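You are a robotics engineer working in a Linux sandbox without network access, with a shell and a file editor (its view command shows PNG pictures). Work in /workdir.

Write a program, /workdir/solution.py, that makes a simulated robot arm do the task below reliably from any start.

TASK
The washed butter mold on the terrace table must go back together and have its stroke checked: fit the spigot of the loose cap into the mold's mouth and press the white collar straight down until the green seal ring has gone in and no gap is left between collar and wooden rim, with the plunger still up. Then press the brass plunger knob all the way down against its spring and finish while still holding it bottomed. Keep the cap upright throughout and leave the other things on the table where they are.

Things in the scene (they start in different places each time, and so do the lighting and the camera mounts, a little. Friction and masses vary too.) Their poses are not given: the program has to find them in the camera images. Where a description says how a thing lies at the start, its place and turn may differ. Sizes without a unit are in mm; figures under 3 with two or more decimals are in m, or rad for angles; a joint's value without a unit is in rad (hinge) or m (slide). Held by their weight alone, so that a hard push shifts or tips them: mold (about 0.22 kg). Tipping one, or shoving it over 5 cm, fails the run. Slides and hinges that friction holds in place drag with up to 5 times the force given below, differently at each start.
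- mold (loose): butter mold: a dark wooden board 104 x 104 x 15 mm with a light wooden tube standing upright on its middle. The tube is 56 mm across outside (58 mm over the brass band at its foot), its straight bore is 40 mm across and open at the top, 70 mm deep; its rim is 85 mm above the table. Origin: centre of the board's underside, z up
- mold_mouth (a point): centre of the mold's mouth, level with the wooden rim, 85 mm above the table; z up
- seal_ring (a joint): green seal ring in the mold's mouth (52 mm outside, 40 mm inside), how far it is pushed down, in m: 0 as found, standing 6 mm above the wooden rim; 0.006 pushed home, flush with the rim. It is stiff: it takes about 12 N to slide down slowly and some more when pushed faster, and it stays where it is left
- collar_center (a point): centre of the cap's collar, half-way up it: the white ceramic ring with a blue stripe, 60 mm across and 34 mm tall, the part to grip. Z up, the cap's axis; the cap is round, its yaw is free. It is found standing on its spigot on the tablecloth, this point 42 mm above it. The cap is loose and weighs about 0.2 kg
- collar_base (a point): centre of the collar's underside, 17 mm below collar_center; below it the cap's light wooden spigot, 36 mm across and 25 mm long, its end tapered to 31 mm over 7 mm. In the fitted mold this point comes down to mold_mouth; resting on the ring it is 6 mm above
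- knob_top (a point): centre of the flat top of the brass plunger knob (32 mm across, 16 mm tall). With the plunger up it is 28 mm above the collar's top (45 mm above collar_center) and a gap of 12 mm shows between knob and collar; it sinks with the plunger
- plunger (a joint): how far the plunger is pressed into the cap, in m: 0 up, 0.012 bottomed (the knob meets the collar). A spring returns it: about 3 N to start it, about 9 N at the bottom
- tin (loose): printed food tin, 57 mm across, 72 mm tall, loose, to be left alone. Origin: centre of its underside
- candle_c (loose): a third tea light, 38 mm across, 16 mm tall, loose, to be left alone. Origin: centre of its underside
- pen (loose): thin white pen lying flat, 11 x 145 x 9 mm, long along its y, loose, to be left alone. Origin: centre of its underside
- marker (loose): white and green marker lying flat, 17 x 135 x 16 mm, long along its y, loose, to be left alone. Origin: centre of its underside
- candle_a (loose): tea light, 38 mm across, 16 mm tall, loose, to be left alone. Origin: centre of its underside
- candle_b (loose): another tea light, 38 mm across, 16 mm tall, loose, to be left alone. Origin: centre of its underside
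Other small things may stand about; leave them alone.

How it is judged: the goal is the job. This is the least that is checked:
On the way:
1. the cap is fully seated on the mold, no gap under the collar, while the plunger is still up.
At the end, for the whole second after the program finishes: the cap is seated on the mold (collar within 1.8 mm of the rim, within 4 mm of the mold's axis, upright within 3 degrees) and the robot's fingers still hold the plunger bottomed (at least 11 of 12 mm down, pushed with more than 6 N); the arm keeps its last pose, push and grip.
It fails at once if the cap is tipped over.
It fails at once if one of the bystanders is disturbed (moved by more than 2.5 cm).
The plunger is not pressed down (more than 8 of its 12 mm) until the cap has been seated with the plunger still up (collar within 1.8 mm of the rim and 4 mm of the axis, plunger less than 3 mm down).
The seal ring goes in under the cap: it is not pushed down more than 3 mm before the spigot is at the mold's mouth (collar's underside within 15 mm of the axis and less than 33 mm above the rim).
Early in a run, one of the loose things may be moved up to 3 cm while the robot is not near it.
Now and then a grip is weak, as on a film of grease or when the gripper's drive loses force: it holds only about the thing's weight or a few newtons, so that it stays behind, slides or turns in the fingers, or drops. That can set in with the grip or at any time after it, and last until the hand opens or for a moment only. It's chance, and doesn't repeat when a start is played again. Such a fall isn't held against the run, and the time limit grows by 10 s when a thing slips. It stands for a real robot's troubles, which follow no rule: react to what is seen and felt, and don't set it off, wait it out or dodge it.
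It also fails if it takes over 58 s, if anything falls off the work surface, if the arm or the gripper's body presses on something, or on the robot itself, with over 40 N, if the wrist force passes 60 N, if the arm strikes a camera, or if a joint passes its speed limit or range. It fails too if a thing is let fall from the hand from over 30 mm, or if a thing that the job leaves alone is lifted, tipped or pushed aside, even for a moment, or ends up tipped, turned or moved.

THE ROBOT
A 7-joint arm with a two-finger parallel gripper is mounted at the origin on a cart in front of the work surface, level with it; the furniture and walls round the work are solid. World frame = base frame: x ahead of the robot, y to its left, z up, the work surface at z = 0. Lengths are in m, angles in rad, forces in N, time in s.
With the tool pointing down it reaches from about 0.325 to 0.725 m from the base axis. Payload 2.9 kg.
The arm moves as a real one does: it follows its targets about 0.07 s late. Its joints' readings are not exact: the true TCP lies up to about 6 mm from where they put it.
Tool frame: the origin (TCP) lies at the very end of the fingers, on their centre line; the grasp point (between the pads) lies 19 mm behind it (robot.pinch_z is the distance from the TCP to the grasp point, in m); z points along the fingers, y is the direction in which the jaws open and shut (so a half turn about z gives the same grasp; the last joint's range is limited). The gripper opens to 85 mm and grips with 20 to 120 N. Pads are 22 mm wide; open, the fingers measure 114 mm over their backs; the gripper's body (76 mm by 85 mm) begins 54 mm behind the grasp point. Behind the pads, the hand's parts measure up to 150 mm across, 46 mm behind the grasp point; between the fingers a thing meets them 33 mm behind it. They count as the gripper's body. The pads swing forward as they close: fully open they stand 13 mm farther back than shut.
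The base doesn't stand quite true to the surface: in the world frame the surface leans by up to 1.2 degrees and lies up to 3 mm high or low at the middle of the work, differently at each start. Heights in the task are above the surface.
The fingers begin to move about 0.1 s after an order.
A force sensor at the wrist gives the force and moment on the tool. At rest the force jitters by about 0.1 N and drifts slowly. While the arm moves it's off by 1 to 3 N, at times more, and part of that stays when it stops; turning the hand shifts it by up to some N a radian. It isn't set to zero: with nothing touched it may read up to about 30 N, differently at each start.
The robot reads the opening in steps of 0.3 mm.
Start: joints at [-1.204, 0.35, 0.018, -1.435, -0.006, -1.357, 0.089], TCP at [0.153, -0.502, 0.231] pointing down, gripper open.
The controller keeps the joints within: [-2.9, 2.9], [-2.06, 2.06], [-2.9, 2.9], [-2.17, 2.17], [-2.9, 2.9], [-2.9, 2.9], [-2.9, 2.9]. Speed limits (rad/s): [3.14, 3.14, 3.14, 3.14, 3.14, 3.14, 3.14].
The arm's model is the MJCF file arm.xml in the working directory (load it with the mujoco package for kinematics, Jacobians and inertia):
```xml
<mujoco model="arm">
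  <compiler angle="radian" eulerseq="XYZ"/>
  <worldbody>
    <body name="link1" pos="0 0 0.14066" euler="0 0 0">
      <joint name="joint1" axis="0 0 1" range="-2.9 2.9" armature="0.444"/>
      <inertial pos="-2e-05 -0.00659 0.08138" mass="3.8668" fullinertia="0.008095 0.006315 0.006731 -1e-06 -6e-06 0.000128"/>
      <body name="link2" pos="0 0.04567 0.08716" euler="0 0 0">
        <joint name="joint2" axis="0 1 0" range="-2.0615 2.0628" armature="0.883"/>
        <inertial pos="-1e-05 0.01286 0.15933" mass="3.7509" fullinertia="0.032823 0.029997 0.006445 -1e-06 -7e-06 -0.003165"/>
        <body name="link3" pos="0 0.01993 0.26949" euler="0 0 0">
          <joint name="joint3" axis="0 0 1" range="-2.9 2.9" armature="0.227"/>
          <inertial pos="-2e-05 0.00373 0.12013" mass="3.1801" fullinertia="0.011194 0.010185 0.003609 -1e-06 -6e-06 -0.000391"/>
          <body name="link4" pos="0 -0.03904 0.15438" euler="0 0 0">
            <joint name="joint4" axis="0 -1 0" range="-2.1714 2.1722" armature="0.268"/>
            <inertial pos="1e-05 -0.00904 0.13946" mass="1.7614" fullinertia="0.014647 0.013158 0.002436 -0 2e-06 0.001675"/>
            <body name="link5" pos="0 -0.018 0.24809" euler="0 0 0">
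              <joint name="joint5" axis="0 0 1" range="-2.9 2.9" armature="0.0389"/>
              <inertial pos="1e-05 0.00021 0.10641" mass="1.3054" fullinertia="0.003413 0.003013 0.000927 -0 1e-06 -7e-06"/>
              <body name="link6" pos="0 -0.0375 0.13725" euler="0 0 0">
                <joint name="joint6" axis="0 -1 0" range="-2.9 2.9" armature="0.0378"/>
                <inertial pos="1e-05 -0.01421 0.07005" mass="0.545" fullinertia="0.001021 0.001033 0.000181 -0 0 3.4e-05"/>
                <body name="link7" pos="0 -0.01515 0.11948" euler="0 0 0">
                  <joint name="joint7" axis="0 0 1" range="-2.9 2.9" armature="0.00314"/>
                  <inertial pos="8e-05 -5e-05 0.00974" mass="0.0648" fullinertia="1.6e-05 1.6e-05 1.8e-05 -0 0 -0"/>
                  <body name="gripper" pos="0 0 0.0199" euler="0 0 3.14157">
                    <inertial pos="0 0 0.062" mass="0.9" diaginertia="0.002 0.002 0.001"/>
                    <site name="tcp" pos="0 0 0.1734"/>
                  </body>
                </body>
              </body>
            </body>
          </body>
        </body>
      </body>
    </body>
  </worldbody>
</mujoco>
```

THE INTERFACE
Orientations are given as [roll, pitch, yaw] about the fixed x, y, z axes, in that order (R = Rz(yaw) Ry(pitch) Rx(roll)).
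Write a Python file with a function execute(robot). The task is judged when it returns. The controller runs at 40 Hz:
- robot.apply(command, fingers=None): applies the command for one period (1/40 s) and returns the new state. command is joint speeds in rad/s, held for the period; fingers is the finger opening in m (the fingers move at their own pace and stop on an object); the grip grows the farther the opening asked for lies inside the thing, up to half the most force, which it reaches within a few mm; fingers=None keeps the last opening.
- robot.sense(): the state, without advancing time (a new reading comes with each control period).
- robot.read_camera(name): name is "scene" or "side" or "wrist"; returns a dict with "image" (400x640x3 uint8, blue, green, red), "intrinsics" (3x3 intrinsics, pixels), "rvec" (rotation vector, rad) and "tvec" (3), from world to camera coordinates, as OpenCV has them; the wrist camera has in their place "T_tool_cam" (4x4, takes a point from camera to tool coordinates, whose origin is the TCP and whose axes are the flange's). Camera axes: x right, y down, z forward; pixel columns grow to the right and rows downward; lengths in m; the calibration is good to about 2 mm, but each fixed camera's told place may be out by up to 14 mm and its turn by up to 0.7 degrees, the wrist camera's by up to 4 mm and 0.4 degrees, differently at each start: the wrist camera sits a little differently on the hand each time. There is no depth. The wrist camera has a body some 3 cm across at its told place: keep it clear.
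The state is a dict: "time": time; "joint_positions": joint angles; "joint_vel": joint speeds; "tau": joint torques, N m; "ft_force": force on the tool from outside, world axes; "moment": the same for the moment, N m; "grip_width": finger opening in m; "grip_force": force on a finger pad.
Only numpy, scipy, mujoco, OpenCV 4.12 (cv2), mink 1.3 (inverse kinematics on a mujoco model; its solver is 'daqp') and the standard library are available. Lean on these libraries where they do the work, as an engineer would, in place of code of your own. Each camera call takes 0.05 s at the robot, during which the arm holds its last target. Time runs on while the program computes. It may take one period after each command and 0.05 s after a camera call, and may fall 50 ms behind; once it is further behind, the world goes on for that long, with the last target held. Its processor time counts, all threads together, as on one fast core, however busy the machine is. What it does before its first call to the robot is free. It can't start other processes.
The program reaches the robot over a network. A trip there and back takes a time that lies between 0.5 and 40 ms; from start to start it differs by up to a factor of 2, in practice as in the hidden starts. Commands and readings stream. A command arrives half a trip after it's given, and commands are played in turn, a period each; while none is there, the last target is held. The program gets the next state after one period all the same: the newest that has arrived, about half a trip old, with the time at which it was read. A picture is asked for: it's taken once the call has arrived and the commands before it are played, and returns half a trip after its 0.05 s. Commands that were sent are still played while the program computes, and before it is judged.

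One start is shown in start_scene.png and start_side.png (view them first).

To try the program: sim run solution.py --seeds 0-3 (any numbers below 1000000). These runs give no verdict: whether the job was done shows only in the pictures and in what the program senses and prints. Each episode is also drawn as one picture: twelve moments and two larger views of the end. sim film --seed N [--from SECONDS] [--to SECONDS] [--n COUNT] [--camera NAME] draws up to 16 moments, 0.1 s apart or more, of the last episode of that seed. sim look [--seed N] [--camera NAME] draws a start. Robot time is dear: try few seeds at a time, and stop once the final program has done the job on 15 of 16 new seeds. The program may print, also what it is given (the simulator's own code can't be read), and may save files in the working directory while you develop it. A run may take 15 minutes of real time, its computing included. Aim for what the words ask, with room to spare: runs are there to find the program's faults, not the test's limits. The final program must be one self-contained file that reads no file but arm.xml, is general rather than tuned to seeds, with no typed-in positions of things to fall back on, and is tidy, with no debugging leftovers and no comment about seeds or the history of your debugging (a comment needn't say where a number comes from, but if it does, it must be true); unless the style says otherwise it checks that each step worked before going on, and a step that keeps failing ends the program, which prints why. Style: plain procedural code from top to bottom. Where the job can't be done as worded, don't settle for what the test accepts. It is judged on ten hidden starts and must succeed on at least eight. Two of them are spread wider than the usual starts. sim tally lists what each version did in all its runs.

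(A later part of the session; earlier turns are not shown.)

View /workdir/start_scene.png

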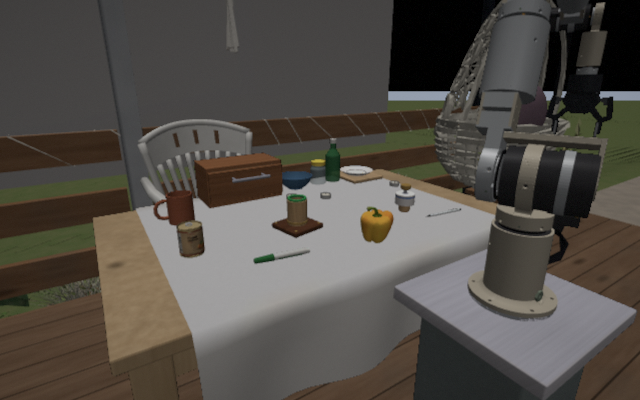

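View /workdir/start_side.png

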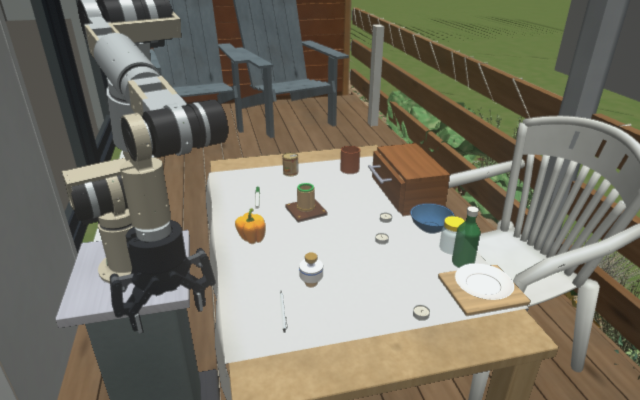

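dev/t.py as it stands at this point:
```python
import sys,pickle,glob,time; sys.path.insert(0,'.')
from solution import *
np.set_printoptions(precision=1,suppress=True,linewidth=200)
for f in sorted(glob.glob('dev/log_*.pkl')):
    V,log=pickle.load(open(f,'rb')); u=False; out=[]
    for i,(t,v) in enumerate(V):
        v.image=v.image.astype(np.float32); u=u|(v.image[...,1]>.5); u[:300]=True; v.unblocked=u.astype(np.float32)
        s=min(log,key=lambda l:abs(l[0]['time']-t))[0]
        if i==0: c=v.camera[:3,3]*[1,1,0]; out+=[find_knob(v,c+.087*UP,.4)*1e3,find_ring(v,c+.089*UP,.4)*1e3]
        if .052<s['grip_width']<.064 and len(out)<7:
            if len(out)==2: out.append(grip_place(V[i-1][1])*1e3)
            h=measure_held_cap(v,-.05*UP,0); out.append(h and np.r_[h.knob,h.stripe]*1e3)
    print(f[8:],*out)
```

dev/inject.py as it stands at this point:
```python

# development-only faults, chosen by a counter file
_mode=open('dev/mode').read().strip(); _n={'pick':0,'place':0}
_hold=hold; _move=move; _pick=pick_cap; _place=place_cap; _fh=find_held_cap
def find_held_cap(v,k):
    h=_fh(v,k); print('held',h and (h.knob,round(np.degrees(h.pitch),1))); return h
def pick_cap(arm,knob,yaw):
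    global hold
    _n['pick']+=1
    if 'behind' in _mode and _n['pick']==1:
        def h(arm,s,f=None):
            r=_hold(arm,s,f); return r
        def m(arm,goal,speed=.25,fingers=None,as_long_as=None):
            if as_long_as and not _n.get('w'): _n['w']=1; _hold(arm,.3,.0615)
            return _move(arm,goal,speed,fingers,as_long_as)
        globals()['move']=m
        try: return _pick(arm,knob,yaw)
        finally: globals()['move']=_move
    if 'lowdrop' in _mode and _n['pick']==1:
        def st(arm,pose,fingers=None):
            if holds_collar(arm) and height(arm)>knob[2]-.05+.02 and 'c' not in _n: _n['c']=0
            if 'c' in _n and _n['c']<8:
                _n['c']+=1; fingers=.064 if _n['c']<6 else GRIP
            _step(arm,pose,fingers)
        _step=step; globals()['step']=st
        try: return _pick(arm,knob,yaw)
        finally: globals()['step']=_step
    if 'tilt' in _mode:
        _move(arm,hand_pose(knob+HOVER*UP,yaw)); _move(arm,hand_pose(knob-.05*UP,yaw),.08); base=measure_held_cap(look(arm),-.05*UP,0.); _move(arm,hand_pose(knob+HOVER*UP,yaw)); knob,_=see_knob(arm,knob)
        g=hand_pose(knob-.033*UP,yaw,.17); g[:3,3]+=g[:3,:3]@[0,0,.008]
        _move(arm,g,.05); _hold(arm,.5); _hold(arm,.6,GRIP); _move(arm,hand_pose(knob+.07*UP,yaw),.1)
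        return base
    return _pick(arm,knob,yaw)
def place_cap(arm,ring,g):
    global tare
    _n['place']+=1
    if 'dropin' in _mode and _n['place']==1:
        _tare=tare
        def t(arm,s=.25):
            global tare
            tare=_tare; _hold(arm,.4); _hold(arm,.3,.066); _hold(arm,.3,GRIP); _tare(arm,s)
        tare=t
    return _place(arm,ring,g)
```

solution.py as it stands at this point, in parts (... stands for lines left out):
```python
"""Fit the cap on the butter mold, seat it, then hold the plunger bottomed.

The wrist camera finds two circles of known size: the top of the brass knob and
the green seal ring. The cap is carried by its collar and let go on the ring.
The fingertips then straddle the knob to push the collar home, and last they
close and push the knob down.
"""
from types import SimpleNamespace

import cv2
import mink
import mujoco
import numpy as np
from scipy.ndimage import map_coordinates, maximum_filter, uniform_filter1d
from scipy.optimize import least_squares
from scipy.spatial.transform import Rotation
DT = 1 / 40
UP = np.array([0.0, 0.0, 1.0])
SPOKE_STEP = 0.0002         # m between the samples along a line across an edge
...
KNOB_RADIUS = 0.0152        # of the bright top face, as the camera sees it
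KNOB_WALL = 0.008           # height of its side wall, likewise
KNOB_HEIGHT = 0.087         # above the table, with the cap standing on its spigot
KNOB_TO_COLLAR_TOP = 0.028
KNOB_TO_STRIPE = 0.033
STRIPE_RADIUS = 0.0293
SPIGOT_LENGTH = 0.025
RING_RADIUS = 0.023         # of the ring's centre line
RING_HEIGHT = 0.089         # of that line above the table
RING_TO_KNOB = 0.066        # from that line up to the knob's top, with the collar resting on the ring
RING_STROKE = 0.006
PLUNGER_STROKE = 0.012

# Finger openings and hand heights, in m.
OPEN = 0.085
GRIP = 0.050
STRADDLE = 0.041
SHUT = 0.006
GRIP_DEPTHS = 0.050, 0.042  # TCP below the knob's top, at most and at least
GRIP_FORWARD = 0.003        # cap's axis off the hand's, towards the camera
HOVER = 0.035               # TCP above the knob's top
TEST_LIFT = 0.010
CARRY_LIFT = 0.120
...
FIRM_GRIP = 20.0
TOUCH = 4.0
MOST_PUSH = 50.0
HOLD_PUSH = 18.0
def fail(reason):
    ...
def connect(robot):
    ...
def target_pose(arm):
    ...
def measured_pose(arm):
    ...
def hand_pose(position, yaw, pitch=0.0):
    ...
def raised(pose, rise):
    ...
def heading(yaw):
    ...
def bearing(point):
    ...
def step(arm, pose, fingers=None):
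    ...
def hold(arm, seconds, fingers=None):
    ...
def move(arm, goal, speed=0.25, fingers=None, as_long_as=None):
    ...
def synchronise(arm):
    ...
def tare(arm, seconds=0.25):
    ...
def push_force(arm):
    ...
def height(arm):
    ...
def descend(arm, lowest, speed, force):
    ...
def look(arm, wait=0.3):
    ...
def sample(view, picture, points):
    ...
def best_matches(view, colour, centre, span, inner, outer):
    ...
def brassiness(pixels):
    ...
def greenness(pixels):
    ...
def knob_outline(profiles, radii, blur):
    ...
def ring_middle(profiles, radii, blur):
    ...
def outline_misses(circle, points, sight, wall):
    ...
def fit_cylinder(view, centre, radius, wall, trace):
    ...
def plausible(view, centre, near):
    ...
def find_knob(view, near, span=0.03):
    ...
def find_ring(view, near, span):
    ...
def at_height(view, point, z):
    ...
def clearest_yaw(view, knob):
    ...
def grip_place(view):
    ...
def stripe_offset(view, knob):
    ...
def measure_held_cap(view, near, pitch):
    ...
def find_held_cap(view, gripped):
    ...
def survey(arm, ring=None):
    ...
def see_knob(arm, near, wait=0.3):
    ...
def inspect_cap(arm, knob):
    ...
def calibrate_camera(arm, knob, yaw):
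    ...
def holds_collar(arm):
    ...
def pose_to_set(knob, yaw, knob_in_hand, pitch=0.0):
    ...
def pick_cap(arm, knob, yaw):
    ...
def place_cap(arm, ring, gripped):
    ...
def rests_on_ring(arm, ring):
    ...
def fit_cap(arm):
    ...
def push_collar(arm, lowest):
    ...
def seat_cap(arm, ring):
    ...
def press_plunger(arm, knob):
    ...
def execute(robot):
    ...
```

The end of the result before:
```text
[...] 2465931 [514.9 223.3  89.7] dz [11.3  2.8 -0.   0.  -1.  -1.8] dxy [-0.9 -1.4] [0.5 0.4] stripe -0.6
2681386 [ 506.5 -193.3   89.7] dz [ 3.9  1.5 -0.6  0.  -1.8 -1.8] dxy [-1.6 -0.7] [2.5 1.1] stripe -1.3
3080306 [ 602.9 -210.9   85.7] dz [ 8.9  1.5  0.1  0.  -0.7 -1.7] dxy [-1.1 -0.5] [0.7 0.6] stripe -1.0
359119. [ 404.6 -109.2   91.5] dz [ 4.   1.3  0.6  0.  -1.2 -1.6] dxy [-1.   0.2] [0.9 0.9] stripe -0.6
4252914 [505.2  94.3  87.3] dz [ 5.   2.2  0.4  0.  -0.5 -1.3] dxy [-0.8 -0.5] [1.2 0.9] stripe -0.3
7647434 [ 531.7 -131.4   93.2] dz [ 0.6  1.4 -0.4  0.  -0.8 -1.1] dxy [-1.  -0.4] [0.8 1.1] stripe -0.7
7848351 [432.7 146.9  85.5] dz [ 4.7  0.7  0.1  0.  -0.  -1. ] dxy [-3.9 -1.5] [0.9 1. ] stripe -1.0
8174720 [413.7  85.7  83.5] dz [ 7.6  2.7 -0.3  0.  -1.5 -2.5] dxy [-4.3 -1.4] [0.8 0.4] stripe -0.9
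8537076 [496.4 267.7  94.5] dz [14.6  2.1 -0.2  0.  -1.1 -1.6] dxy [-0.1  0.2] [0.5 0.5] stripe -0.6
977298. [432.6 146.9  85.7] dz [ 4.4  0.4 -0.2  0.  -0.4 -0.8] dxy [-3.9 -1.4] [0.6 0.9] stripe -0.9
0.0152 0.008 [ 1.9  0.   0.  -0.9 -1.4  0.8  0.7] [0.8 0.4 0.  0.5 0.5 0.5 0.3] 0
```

```bash
cd /workdir; python - <<'E'
import re
s=open('solution.py').read()
s=re.sub(r"KNOB_RADIUS = .*\nKNOB_WALL = .*\n","KNOB_RADIUS = 0.0155        # of the cylinder that best matches the knob's outline in the pictures\nKNOB_WALL = 0.009           # height of that cylinder\n",s)
s=s.replace("two circles of known size: the top of the brass knob and\nthe green seal ring. The cap","two round shapes of known size: the brass knob and\nthe green seal ring. The cap")
open('solution.py','w').write(s)
E
cat > dev/t.py <<'E'
import sys,pickle,glob,time; sys.path.insert(0,'.')
from solution import *
np.set_printoptions(precision=1,suppress=True,linewidth=200)
for f in sorted(glob.glob('dev/log_*.pkl')):
    V,log=pickle.load(open(f,'rb')); u=False; g=None; H=[]; R=[]; ring2=None
    for i,(t,v) in enumerate(V):
        v.image=v.image.astype(np.float32); u=u|(v.image[...,1]>.5); u[:300]=True; v.unblocked=u.astype(np.float32)
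        s=min(log,key=lambda l:abs(l[0]['time']-t))[0]
        if i==0:
            c=v.camera[:3,3]*[1,1,0]; t0=time.time(); k=find_knob(v,c+.087*UP,.4); ring=find_ring(v,c+.089*UP,.4); print(f[8:],k*1e3,ring*1e3,round(time.time()-t0,2)); continue
        if .052<s['grip_width']<.064:
            g=g or measure_held_cap(v,-.048*UP,0)
            if '9291916' in f and not H: g.stripe=-.0006
            h=g and find_held_cap(v,g); H.append(h and np.r_[h.knob*1e3,np.degrees(h.pitch)])
            r=find_ring(v,ring,.05); ring2=ring2 if r is None or v.hand[2,3]<.14 else r
        elif ring2 is not None:
            k=find_knob(v,ring2+.066*UP); R.append(None if k is None else (k-ring2)*1e3)
    print('     held',*H); print('     on mold',*R)
E
python dev/t.py
```

```text
10075475.pkl [433.9  93.2  81.3] [ 442.3 -148.3   73. ] 0.36
     held [  1.1   2.1 -39.    0. ] [  1.1   2.  -38.8   0. ] [  1.2   2.1 -39.    0. ] [  1.2   2.1 -39.2   0. ] [  2.4   2.1 -39.2   0. ]
     on mold [ 2.1 -0.3 65.2] [ 2.8 -0.5 60. ]
13006174.pkl [460.8 326.9  93.3] [ 571.4 -184.7   84.6] 0.21
     held [ -1.5  -0.2 -46.9   0. ] [ -1.5  -0.1 -46.9   0. ] [ -1.6  -0.2 -46.7   0. ] [ -1.5  -0.2 -46.8   0. ]
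     on mold [ 3.2  0.7 62.7] [ 3.2  0.7 62.8] [ 3.5  0.6 63.2] [ 3.5  1.2 58.6]
13393880.pkl [ 629.3 -147.1   88.4] [420.7 178.   88. ] 0.23
     held [ -1.7  -0.5 -48.1   0. ] [ -1.8  -0.6 -47.9   0. ] [ -1.5  -0.5 -48.8   0. ]
     on mold [-0.7 -0.1 64.3] [-0.7  0.2 64.6] [-0.7  0.9 58.7]
14512824.pkl [ 551.7 -183.6   84.6] [609.5 244.9  81.8] 0.24
     held [ -0.3   0.3 -48.6   0. ] [ -0.4   0.3 -48.4   0. ] [ -0.1   0.4 -48.5   0. ]
     on mold [ 0.2  0.4 63.3] [-0.6  0.6 62.7] [-0.9  0.3 56.5]
1971086.pkl [ 559.7 -134.6   80.6] [578.1 267.5  83.7] 0.23
     held [ -0.6  -0.  -48.1   0. ] [ -0.6  -0.  -48.    0. ] [ -0.6  -0.  -48.    0. ]
     on mold [ 1.2 -0.2 64.6] [ 0.7 -0.  64.2] [ 1.3 -0.  58.5]
2465931.pkl [512.  223.   89.5] [588.3 -84.3  79.2] 0.22
     held [  2.2   0.1 -47.9   0. ] [  2.2   0.1 -47.9   0. ] [  2.3   0.1 -47.8   0. ] [  2.6   0.2 -48.2   0. ] [  2.8   0.2 -48.3   0. ]
     on mold [-0.4  0.4 65. ] [ 0.   0.4 59.2]
2681386.pkl [ 508.7 -170.3   83.6] [527.2 231.7  80.2] 0.22
     held [  0.2  -0.  -47.2   0. ] [  0.1  -0.1 -47.    0. ] [  0.   -0.1 -47.    0. ] [  0.   -0.1 -47.    0. ]
     on mold [-0.9 -1.1 65.4] [-1.3 -0.9 65.4] [-0.2 -0.5 59.4]
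3080306.pkl [ 607.8 -220.5   83.3] [533.1 232.6  77. ] 0.22
     held [ -1.3  -0.2 -48.2   0. ] [ -1.4  -0.2 -48.    0. ] [ -1.3  -0.2 -48.2   0. ] [ -1.4  -0.2 -48.    0. ] [ -1.4  -0.2 -48.    0. ] [ -1.3  -0.2 -48.2   0. ] [ -1.2  -0.2 -48.2   0. ]
     on mold [-0.2  0.2 64.1] [-0.   0.4 58.1]
359119.pkl [419.5 -97.6  86.1] [485.1 167.8  83.6] 0.23
     held [ -0.5   0.4 -48.6   0. ] [  1.1   0.2 -40.6   0. ] [ -4.4   0.5 -39.5   8.5] [ -3.7   0.5 -39.5   7. ] [ -4.5   0.5 -39.3   8.5] [ -3.8   0.5 -39.6   7.4] [ -4.5   0.5 -39.3   8.1] [ -3.6   0.5 -39.7   7.2]
     on mold
4252914.pkl [514.4 124.3  83. ] [ 437.  -102.7   81.3] 0.15
     held [ -1.1   0.7 -47.5   0. ] [ -1.2   0.6 -47.4   0. ] [ -0.7   0.8 -48.4   0. ]
     on mold [-1.3  0.4 64.3] [-1.4  0.8 64.4] [-0.8  0.7 58.6]
7647434.pkl [ 508.3 -139.    84.8] [416.8 224.   83.6] 0.16
     held [ -0.7   0.1 -47.8   0. ] [ -0.8   0.  -47.5   0. ] [ -0.5   0.  -48.3   0. ]
     on mold [-0.9  0.2 64.6] [-1.6  0.2 64. ] [-1.5  0.8 58.3]
7848351.pkl [427.7 172.6  80.4] [ 536.5 -236.6   78. ] 0.16
     held [  2.5   2.2 -52.3   0. ] [  2.5   2.3 -52.3   0. ] [ -2.7   2.3 -46.6   0. ] [ -3.    2.3 -46.3   0. ] [  2.2   2.3 -52.1   0. ]
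     on mold
8174720.pkl [433.9  93.2  81.3] [ 442.3 -148.3   73. ] 0.16
     held [  1.2   1.7 -50.6   0. ] [  1.3   1.7 -50.8   0. ] [  1.2   1.7 -50.7   0. ] [ -1.8   1.9 -47.2   0. ]
     on mold
8537076.pkl [499.9 264.5  99.2] [ 446.7 -231.3   76.1] 0.16
     held [ -1.6   0.1 -46.9   0. ] [ -1.7   0.1 -46.7   0. ] [ -1.5   0.2 -47.2   0. ]
     on mold [-0.6 -0.4 64.4] [-0.9  0.  64.1] [-0.5 -0.2 58.4]
9291916.pkl [419.5 -97.6  86.1] [485.1 167.8  83.6] 0.22
     held [ -4.1  -0.7 -40.5  12.1] [ -4.8  -0.9 -40.2  15.2]
     on mold [ 0.2  0.8 65.7] [-0.8  0.7 58.7]
977298.pkl [427.7 172.6  80.4] [ 536.5 -236.6   78. ] 0.15
     held [  5.5   2.2 -48.7   0. ] [  5.4   2.2 -48.5   0. ] [  5.5   2.2 -48.5   0. ] [  5.4   2.2 -48.4   0. ] [  5.4   2.2 -48.5   0. ] [  5.4   2.2 -48.4   0. ] [  6.1   2.2 -48.7   0. ]
     on mold [ 1.9 -0.2 63.9] [ 2.   0.1 58.6]
```

```bash
cd /workdir; sed -i 's/^RING_TO_KNOB = 0.066 /RING_TO_KNOB = 0.0645/' solution.py; grep -n "^RING_TO_KNOB" solution.py; awk 'length>120' solution.py
sed -i 's/hand_pose(knob-.05\*UP,yaw),.08); base/hand_pose(knob-.044*UP,yaw),.08); base/; s/yaw,.17)/yaw,-.14)/' dev/inject.py
cat solution.py dev/inject.py dev/wrap.py > dev_run.py; echo tilt > dev/mode; sim run dev_run.py --seeds 23; sim run solution.py --seeds 107
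```

```text
32:RING_TO_KNOB = 0.0645       # from that line up to the knob's top, with the collar resting on the ring
seed 23: ran (35.06 s, 0.07 s of it while the program computed)
  peaks (forces smoothed over 0.04 s; joint_speed as a share of its limit): {'wrist_N': 28.2, 'joint_speed': 0.66}
  printed:
    held (array([ 0.005 , -0.0003, -0.0394]), np.float64(-8.1))
    Cap seated: pushed 6.2 mm down to a hard stop.
    Plunger held down 12.2 mm with 21 N.
    after 1s: push [21.1, 21.1, 21.1, 21.1, 21.0]
    dev/log_10251498.pkl
seed 23 drawn, picture: /workdir/pics/film_28_23.png
1 run
seed 107: ran (35.21 s)
  peaks (forces smoothed over 0.04 s; joint_speed as a share of its limit): {'wrist_N': 27.77, 'joint_speed': 0.66}
  printed:
    Cap seated: pushed 6.3 mm down to a hard stop.
    Plunger held down 12.1 mm with 20 N.
seed 107 drawn, picture: /workdir/pics/film_29_107.png
1 run
```

```bash
cd /workdir; sim run solution.py --seeds 200-207
```

```text
seed 200: ran (31.56 s, 0.1 s of it while the program computed)
  peaks (forces smoothed over 0.04 s; joint_speed as a share of its limit): {'wrist_N': 29.08, 'joint_speed': 0.66}
  printed:
    Cap seated: pushed 6.4 mm down to a hard stop.
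    Plunger held down 12.3 mm with 21 N.
seed 201: ran (35.09 s, 0.13 s of it while the program computed)
  peaks (forces smoothed over 0.04 s; joint_speed as a share of its limit): {'wrist_N': 28.62, 'joint_speed': 0.68}
  printed:
    Cap seated: pushed 6.4 mm down to a hard stop.
    Plunger held down 12.3 mm with 22 N.
seed 202: ran (29.6 s, 0.11 s of it while the program computed)
  peaks (forces smoothed over 0.04 s; joint_speed as a share of its limit): {'wrist_N': 29.63, 'joint_speed': 0.66}
  printed:
    Cap seated: pushed 6.3 mm down to a hard stop.
    Plunger held down 12.3 mm with 22 N.
seed 203: ran (30.84 s, 0.12 s of it while the program computed)
  peaks (forces smoothed over 0.04 s; joint_speed as a share of its limit): {'wrist_N': 28.48, 'joint_speed': 0.68}
  printed:
    Cap seated: pushed 6.2 mm down to a hard stop.
    Plunger held down 12.0 mm with 21 N.
seed 204: ran (29.96 s, 0.06 s of it while the program computed)
  peaks (forces smoothed over 0.04 s; joint_speed as a share of its limit): {'wrist_N': 29.59, 'joint_speed': 0.66}
  printed:
    Cap seated: pushed 6.3 mm down to a hard stop.
    Plunger held down 12.3 mm with 21 N.
seed 205: ran (31.27 s, 0.06 s of it while the program computed)
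  peaks (forces smoothed over 0.04 s; joint_speed as a share of its limit): {'wrist_N': 27.83, 'joint_speed': 0.66}
  printed:
    Cap seated: pushed 6.3 mm down to a hard stop.
    Plunger held down 12.3 mm with 22 N.
seed 206: ran (31.09 s, 0.19 s of it while the program computed)
  peaks (forces smoothed over 0.04 s; joint_speed as a share of its limit): {'wrist_N': 28.44, 'joint_speed': 0.68}
  printed:
    Cap seated: pushed 6.3 mm down to a hard stop.
    Plunger held down 12.2 mm with 20 N.
seed 207: ran (34.61 s, 0.17 s of it while the program computed)
  peaks (forces smoothed over 0.04 s; joint_speed as a share of its limit): {'wrist_N': 30.22, 'joint_speed': 0.67}
  printed:
    Cap seated: pushed 6.3 mm down to a hard stop.
    Plunger held down 12.2 mm with 21 N.
seed 200 drawn, picture: /workdir/pics/film_37_200.png
seed 201 drawn, picture: /workdir/pics/film_37_201.png
seed 202 drawn, picture: /workdir/pics/film_37_202.png
seed 203 drawn, picture: /workdir/pics/film_37_203.png
seed 204 drawn, picture: /workdir/pics/film_37_204.png
seed 205 drawn, picture: /workdir/pics/film_37_205.png
seed 206 drawn, picture: /workdir/pics/film_37_206.png
seed 207 drawn, picture: /workdir/pics/film_37_207.png
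8 run
```

```bash
cd /workdir; sim run solution.py --seeds 208-215; python - <<'E'
import cv2,glob,numpy as np
for n,rng in enumerate((range(200,208),range(208,216))):
    t=[]
    for s in rng:
        im=cv2.imread(sorted(glob.glob(f'pics/film_*_{s}.png'))[-1])
        a=cv2.resize(im[80:200,40:250],(420,240)); b=cv2.resize(im[530:650,940:1150],(420,240)); c=cv2.resize(im[800:1060,760:1100],(314,240))
        t.append(cv2.putText(np.hstack([a,b,c]),str(s),(5,20),0,.7,(0,255,255),2))
    cv2.imwrite(f'dev/end{n}.png',np.vstack(t))
E
```

View /workdir/dev/end0.png

View /workdir/dev/end1.png

```text
seed 208: ran (32.43 s, 0.11 s of it while the program computed)
  peaks (forces smoothed over 0.04 s; joint_speed as a share of its limit): {'wrist_N': 27.76, 'joint_speed': 0.66}
  printed:
    Cap seated: pushed 6.4 mm down to a hard stop.
    Plunger held down 12.4 mm with 20 N.
seed 209: ran (31.48 s, 0.11 s of it while the program computed)
  peaks (forces smoothed over 0.04 s; joint_speed as a share of its limit): {'wrist_N': 27.99, 'joint_speed': 0.68}
  printed:
    Cap seated: pushed 6.4 mm down to a hard stop.
    Plunger held down 12.3 mm with 20 N.
seed 210: ran (30.77 s, 0.21 s of it while the program computed)
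  peaks (forces smoothed over 0.04 s; joint_speed as a share of its limit): {'wrist_N': 28.54, 'joint_speed': 0.67}
  printed:
    Cap seated: pushed 6.3 mm down to a hard stop.
    Plunger held down 12.2 mm with 22 N.
seed 211: ran (31.3 s, 0.08 s of it while the program computed)
  peaks (forces smoothed over 0.04 s; joint_speed as a share of its limit): {'wrist_N': 29.06, 'joint_speed': 0.66}
  printed:
    Cap seated: pushed 6.4 mm down to a hard stop.
    Plunger held down 12.3 mm with 21 N.
seed 212: ran (31.32 s, 0.07 s of it while the program computed)
  peaks (forces smoothed over 0.04 s; joint_speed as a share of its limit): {'wrist_N': 29.48, 'joint_speed': 0.66}
  printed:
    Cap seated: pushed 6.3 mm down to a hard stop.
    Plunger held down 12.2 mm with 22 N.
seed 213: ran (31.64 s, 0.07 s of it while the program computed)
  peaks (forces smoothed over 0.04 s; joint_speed as a share of its limit): {'wrist_N': 28.42, 'joint_speed': 0.66}
  printed:
    Cap seated: pushed 6.2 mm down to a hard stop.
    Plunger held down 12.2 mm with 21 N.
seed 214: ran (30.9 s, 0.12 s of it while the program computed)
  peaks (forces smoothed over 0.04 s; joint_speed as a share of its limit): {'wrist_N': 30.18, 'joint_speed': 0.68}
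  printed:
    Cap seated: pushed 6.3 mm down to a hard stop.
    Plunger held down 12.3 mm with 22 N.
seed 215: ran (35.79 s, 0.21 s of it while the program computed)
  peaks (forces smoothed over 0.04 s; joint_speed as a share of its limit): {'wrist_N': 28.91, 'joint_speed': 0.67}
  printed:
    Cap seated: pushed 6.4 mm down to a hard stop.
    Plunger held down 12.3 mm with 20 N.
seed 208 drawn, picture: /workdir/pics/film_45_208.png
seed 209 drawn, picture: /workdir/pics/film_45_209.png
seed 210 drawn, picture: /workdir/pics/film_45_210.png
seed 211 drawn, picture: /workdir/pics/film_45_211.png
seed 212 drawn, picture: /workdir/pics/film_45_212.png
seed 213 drawn, picture: /workdir/pics/film_45_213.png
seed 214 drawn, picture: /workdir/pics/film_45_214.png
seed 215 drawn, picture: /workdir/pics/film_45_215.png
8 run
```

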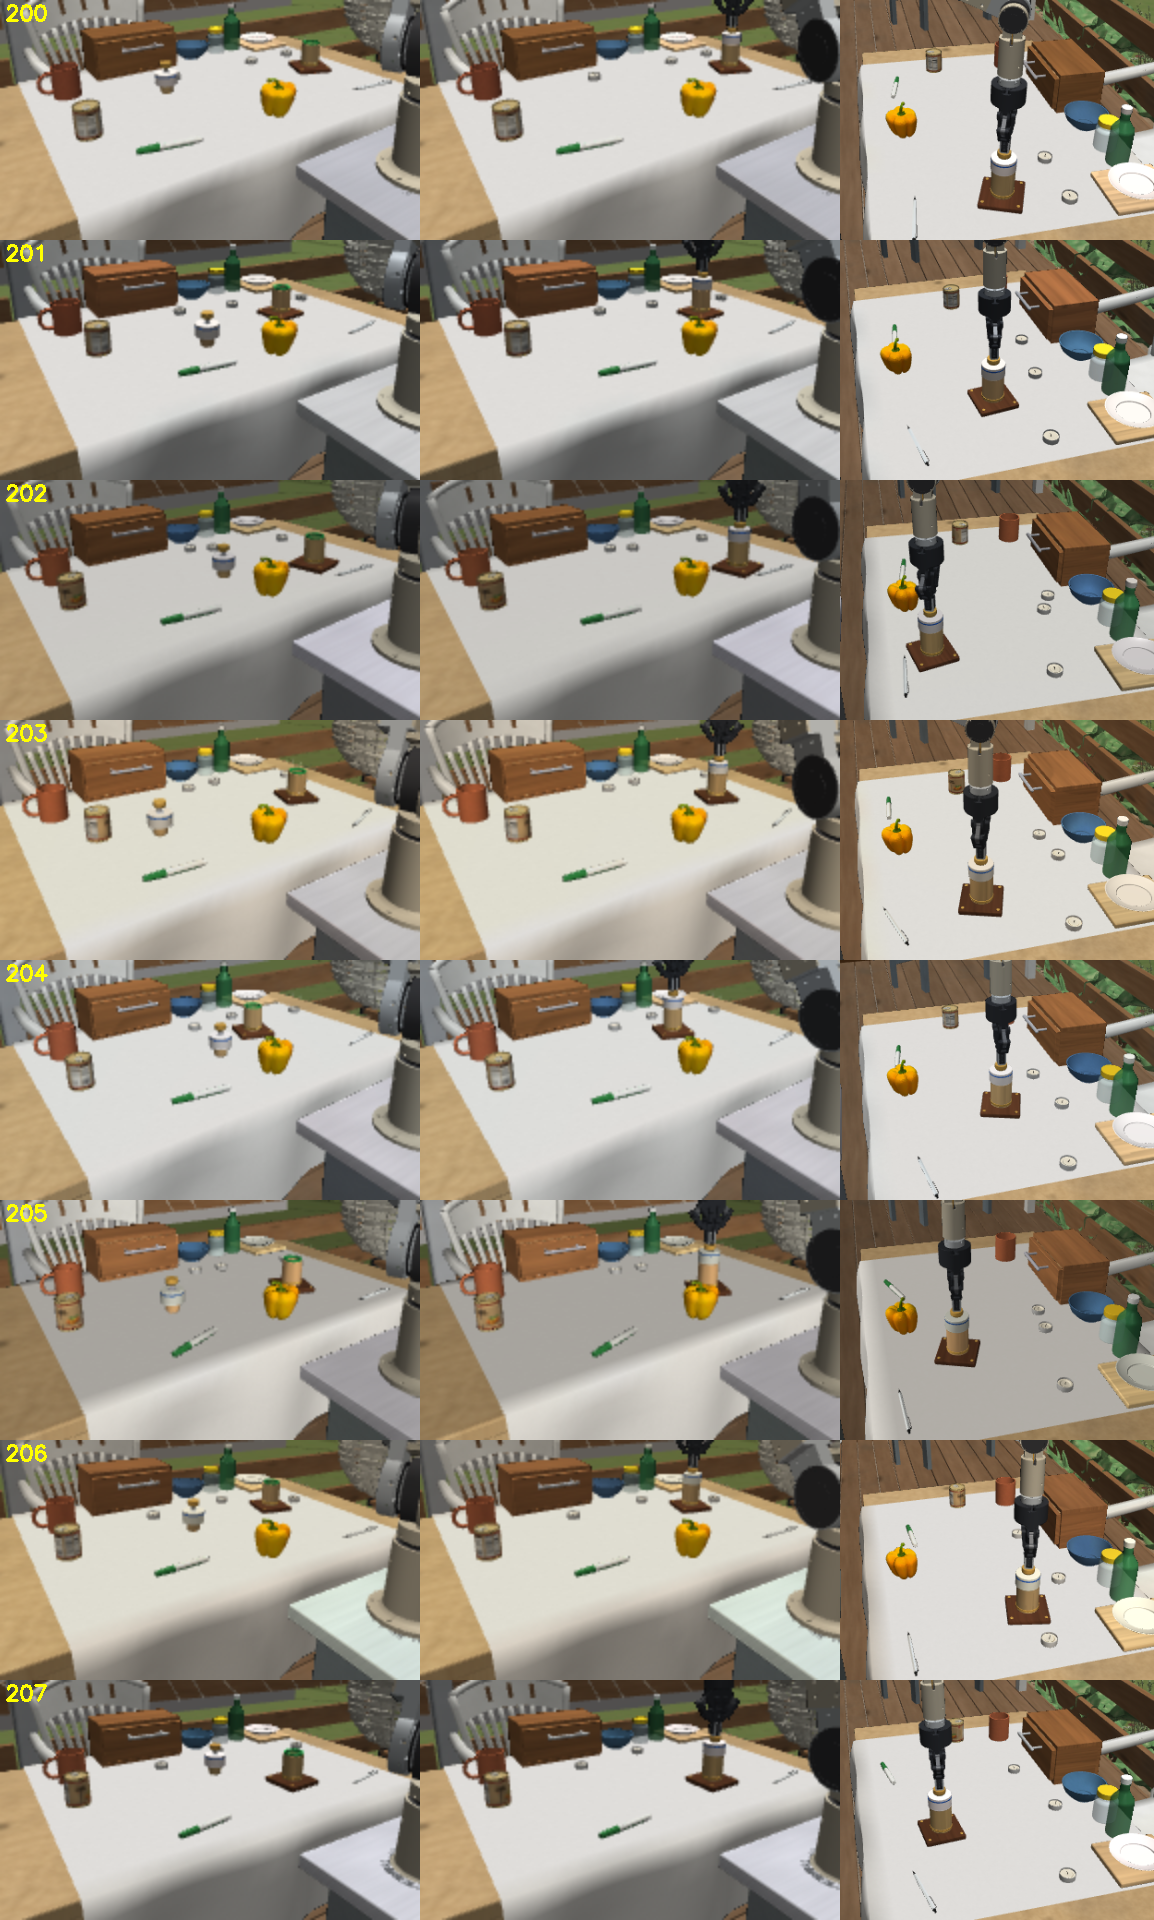

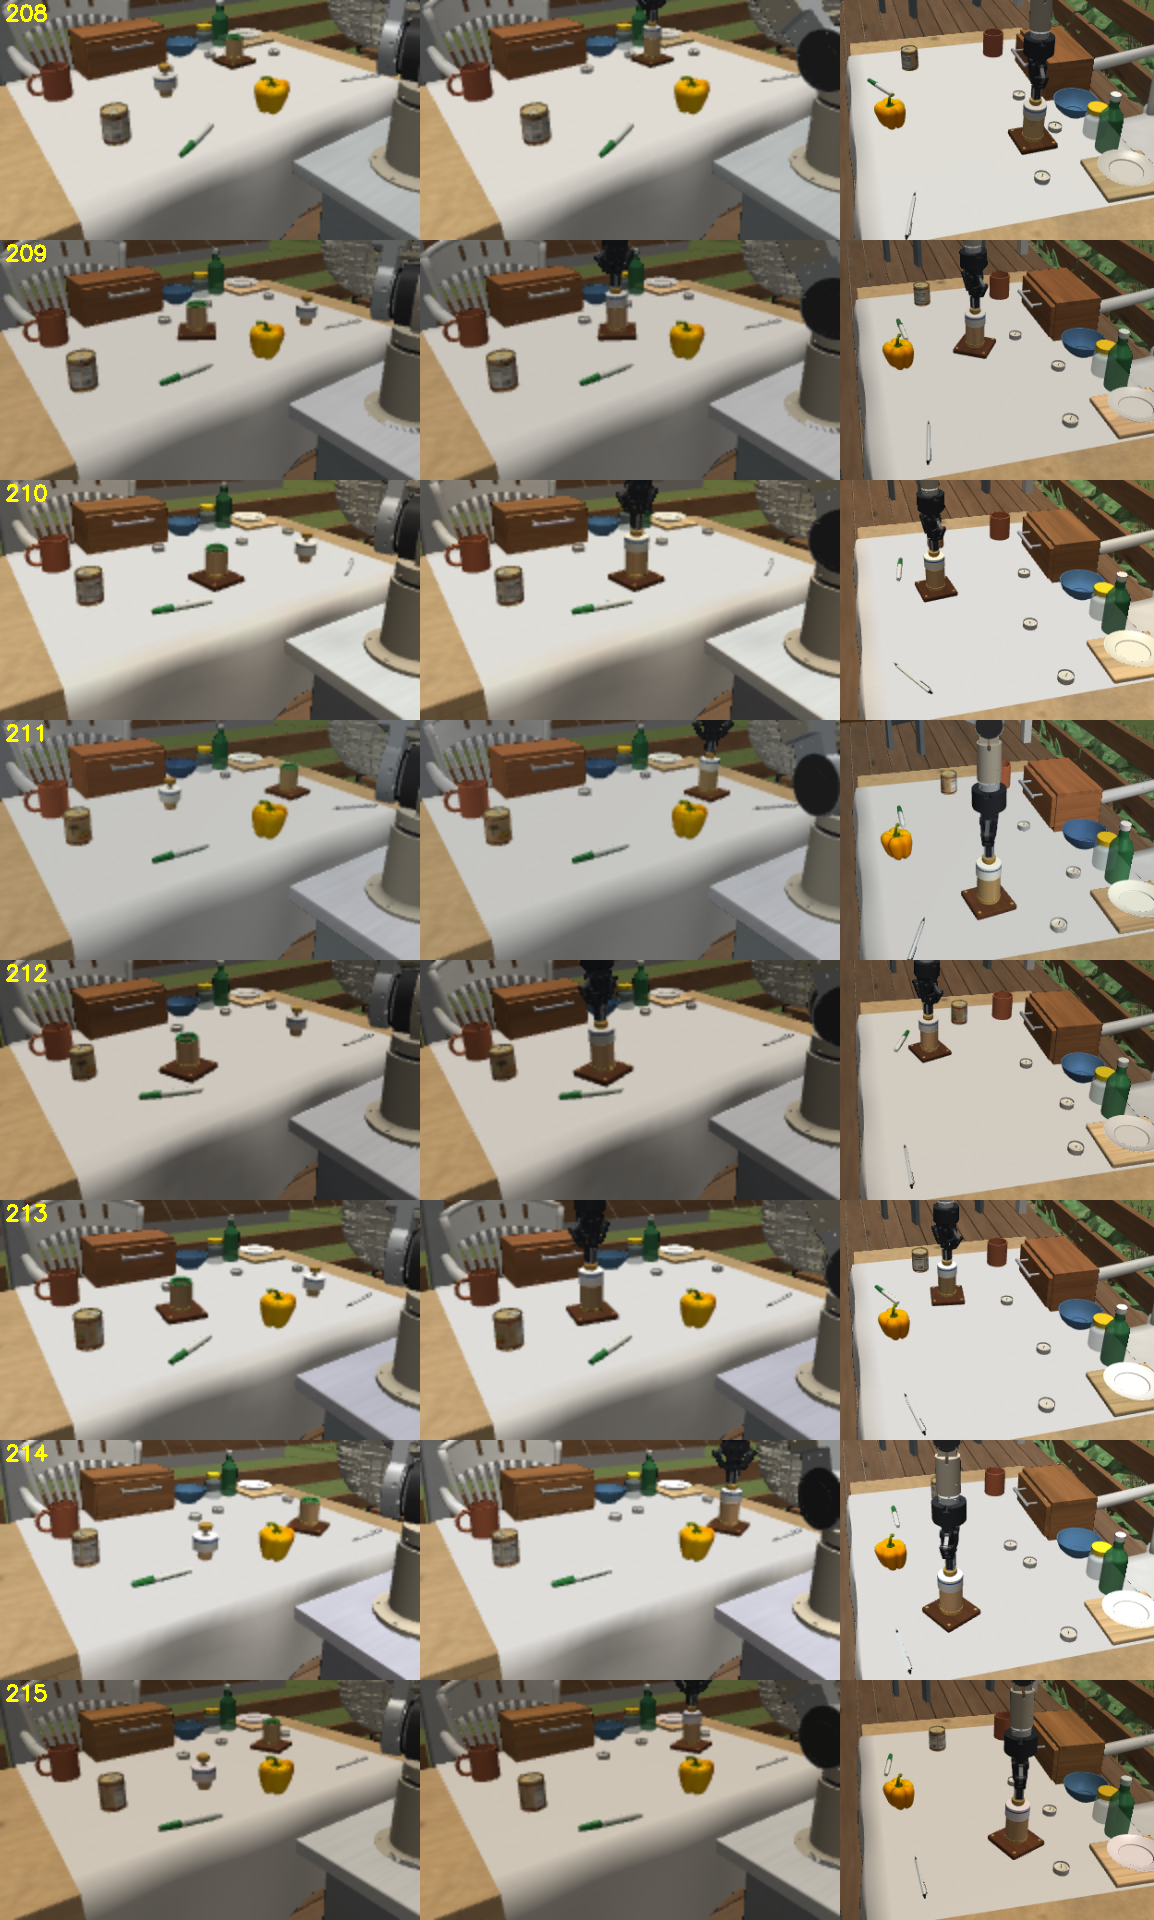

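```bash
cd /workdir; sim tally | tail -40; rm -rf probe.py dev_run.py dev __pycache__; grep -n -i "seed\|debug\|pickle\|open(" solution.py; sed -n 1,52p solution.py; ls
```

```text
version 1, probe.py: 1 runs, on seeds 0; peak wrist force 0 N, highest fall 0 mm, largest shift of a thing to be left alone 0 mm
version 2, probe.py: 1 runs, on seeds 0; peak wrist force 2 N, highest fall 0 mm, largest shift of a thing to be left alone 0 mm
version 3, probe.py: 1 runs, on seeds 0; peak wrist force 4 N, highest fall 0 mm, largest shift of a thing to be left alone 0 mm
version 4, dev_run.py: 1 runs, on seeds 1; peak wrist force 32 N, highest fall 0 mm, largest shift of a thing to be left alone 0 mm
version 5, dev_run.py: 6 runs, on seeds 12-17; peak wrist force 30 N, highest fall 0 mm, largest shift of a thing to be left alone 0 mm
version 6, dev_run.py: 2 runs, on seeds 20-21; peak wrist force 29 N, highest fall 17 mm, largest shift of a thing to be left alone 0 mm
version 7, dev_run.py: 2 runs, on seeds 20,22; peak wrist force 28 N, highest fall 39 mm, largest shift of a thing to be left alone 0 mm
version 8, solution.py: 8 runs, on seeds 100-107; peak wrist force 30 N, highest fall 0 mm, largest shift of a thing to be left alone 0 mm
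version 9, dev_run.py: 2 runs, on seeds 102,107; peak wrist force 10 N, highest fall 0 mm, largest shift of a thing to be left alone 0 mm
version 10, dev_run.py: 3 runs, on seeds 102,104,107; peak wrist force 30 N, highest fall 0 mm, largest shift of a thing to be left alone 0 mm
version 11, dev_run.py: 1 runs, on seeds 23; peak wrist force 28 N, highest fall 0 mm, largest shift of a thing to be left alone 0 mm
version 12, solution.py as it stands: 17 runs, on seeds 107,200-215; peak wrist force 30 N, highest fall 0 mm, largest shift of a thing to be left alone 0 mm
"""Fit the cap on the butter mold, seat it, then hold the plunger bottomed.

The wrist camera finds two round shapes of known size: the brass knob and
the green seal ring. The cap is carried by its collar and let go on the ring.
The fingertips then straddle the knob to push the collar home, and last they
close and push the knob down.
"""
from types import SimpleNamespace

import cv2
import mink
import mujoco
import numpy as np
from scipy.ndimage import map_coordinates, maximum_filter, uniform_filter1d
from scipy.optimize import least_squares
from scipy.spatial.transform import Rotation

DT = 1 / 40
UP = np.array([0.0, 0.0, 1.0])
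SPOKE_STEP = 0.0002         # m between the samples along a line across an edge

# The parts, in m.
KNOB_RADIUS = 0.0155        # of the cylinder that best matches the knob's outline in the pictures
KNOB_WALL = 0.009           # height of that cylinder
KNOB_HEIGHT = 0.087         # above the table, with the cap standing on its spigot
KNOB_TO_COLLAR_TOP = 0.028
KNOB_TO_STRIPE = 0.033
STRIPE_RADIUS = 0.0293
SPIGOT_LENGTH = 0.025
RING_RADIUS = 0.023         # of the ring's centre line
RING_HEIGHT = 0.089         # of that line above the table
RING_TO_KNOB = 0.0645       # from that line up to the knob's top, with the collar resting on the ring
RING_STROKE = 0.006
PLUNGER_STROKE = 0.012

# Finger openings and hand heights, in m.
OPEN = 0.085
GRIP = 0.050
STRADDLE = 0.041
SHUT = 0.006
GRIP_DEPTHS = 0.050, 0.042  # TCP below the knob's top, at most and at least
GRIP_FORWARD = 0.003        # cap's axis off the hand's, towards the camera
HOVER = 0.035               # TCP above the knob's top
TEST_LIFT = 0.010
CARRY_LIFT = 0.120

# Forces, in N.
FIRM_GRIP = 20.0
TOUCH = 4.0
MOST_PUSH = 50.0
HOLD_PUSH = 18.0

arm.xml
pics
solution.py
start_scene.png
start_side.png
```

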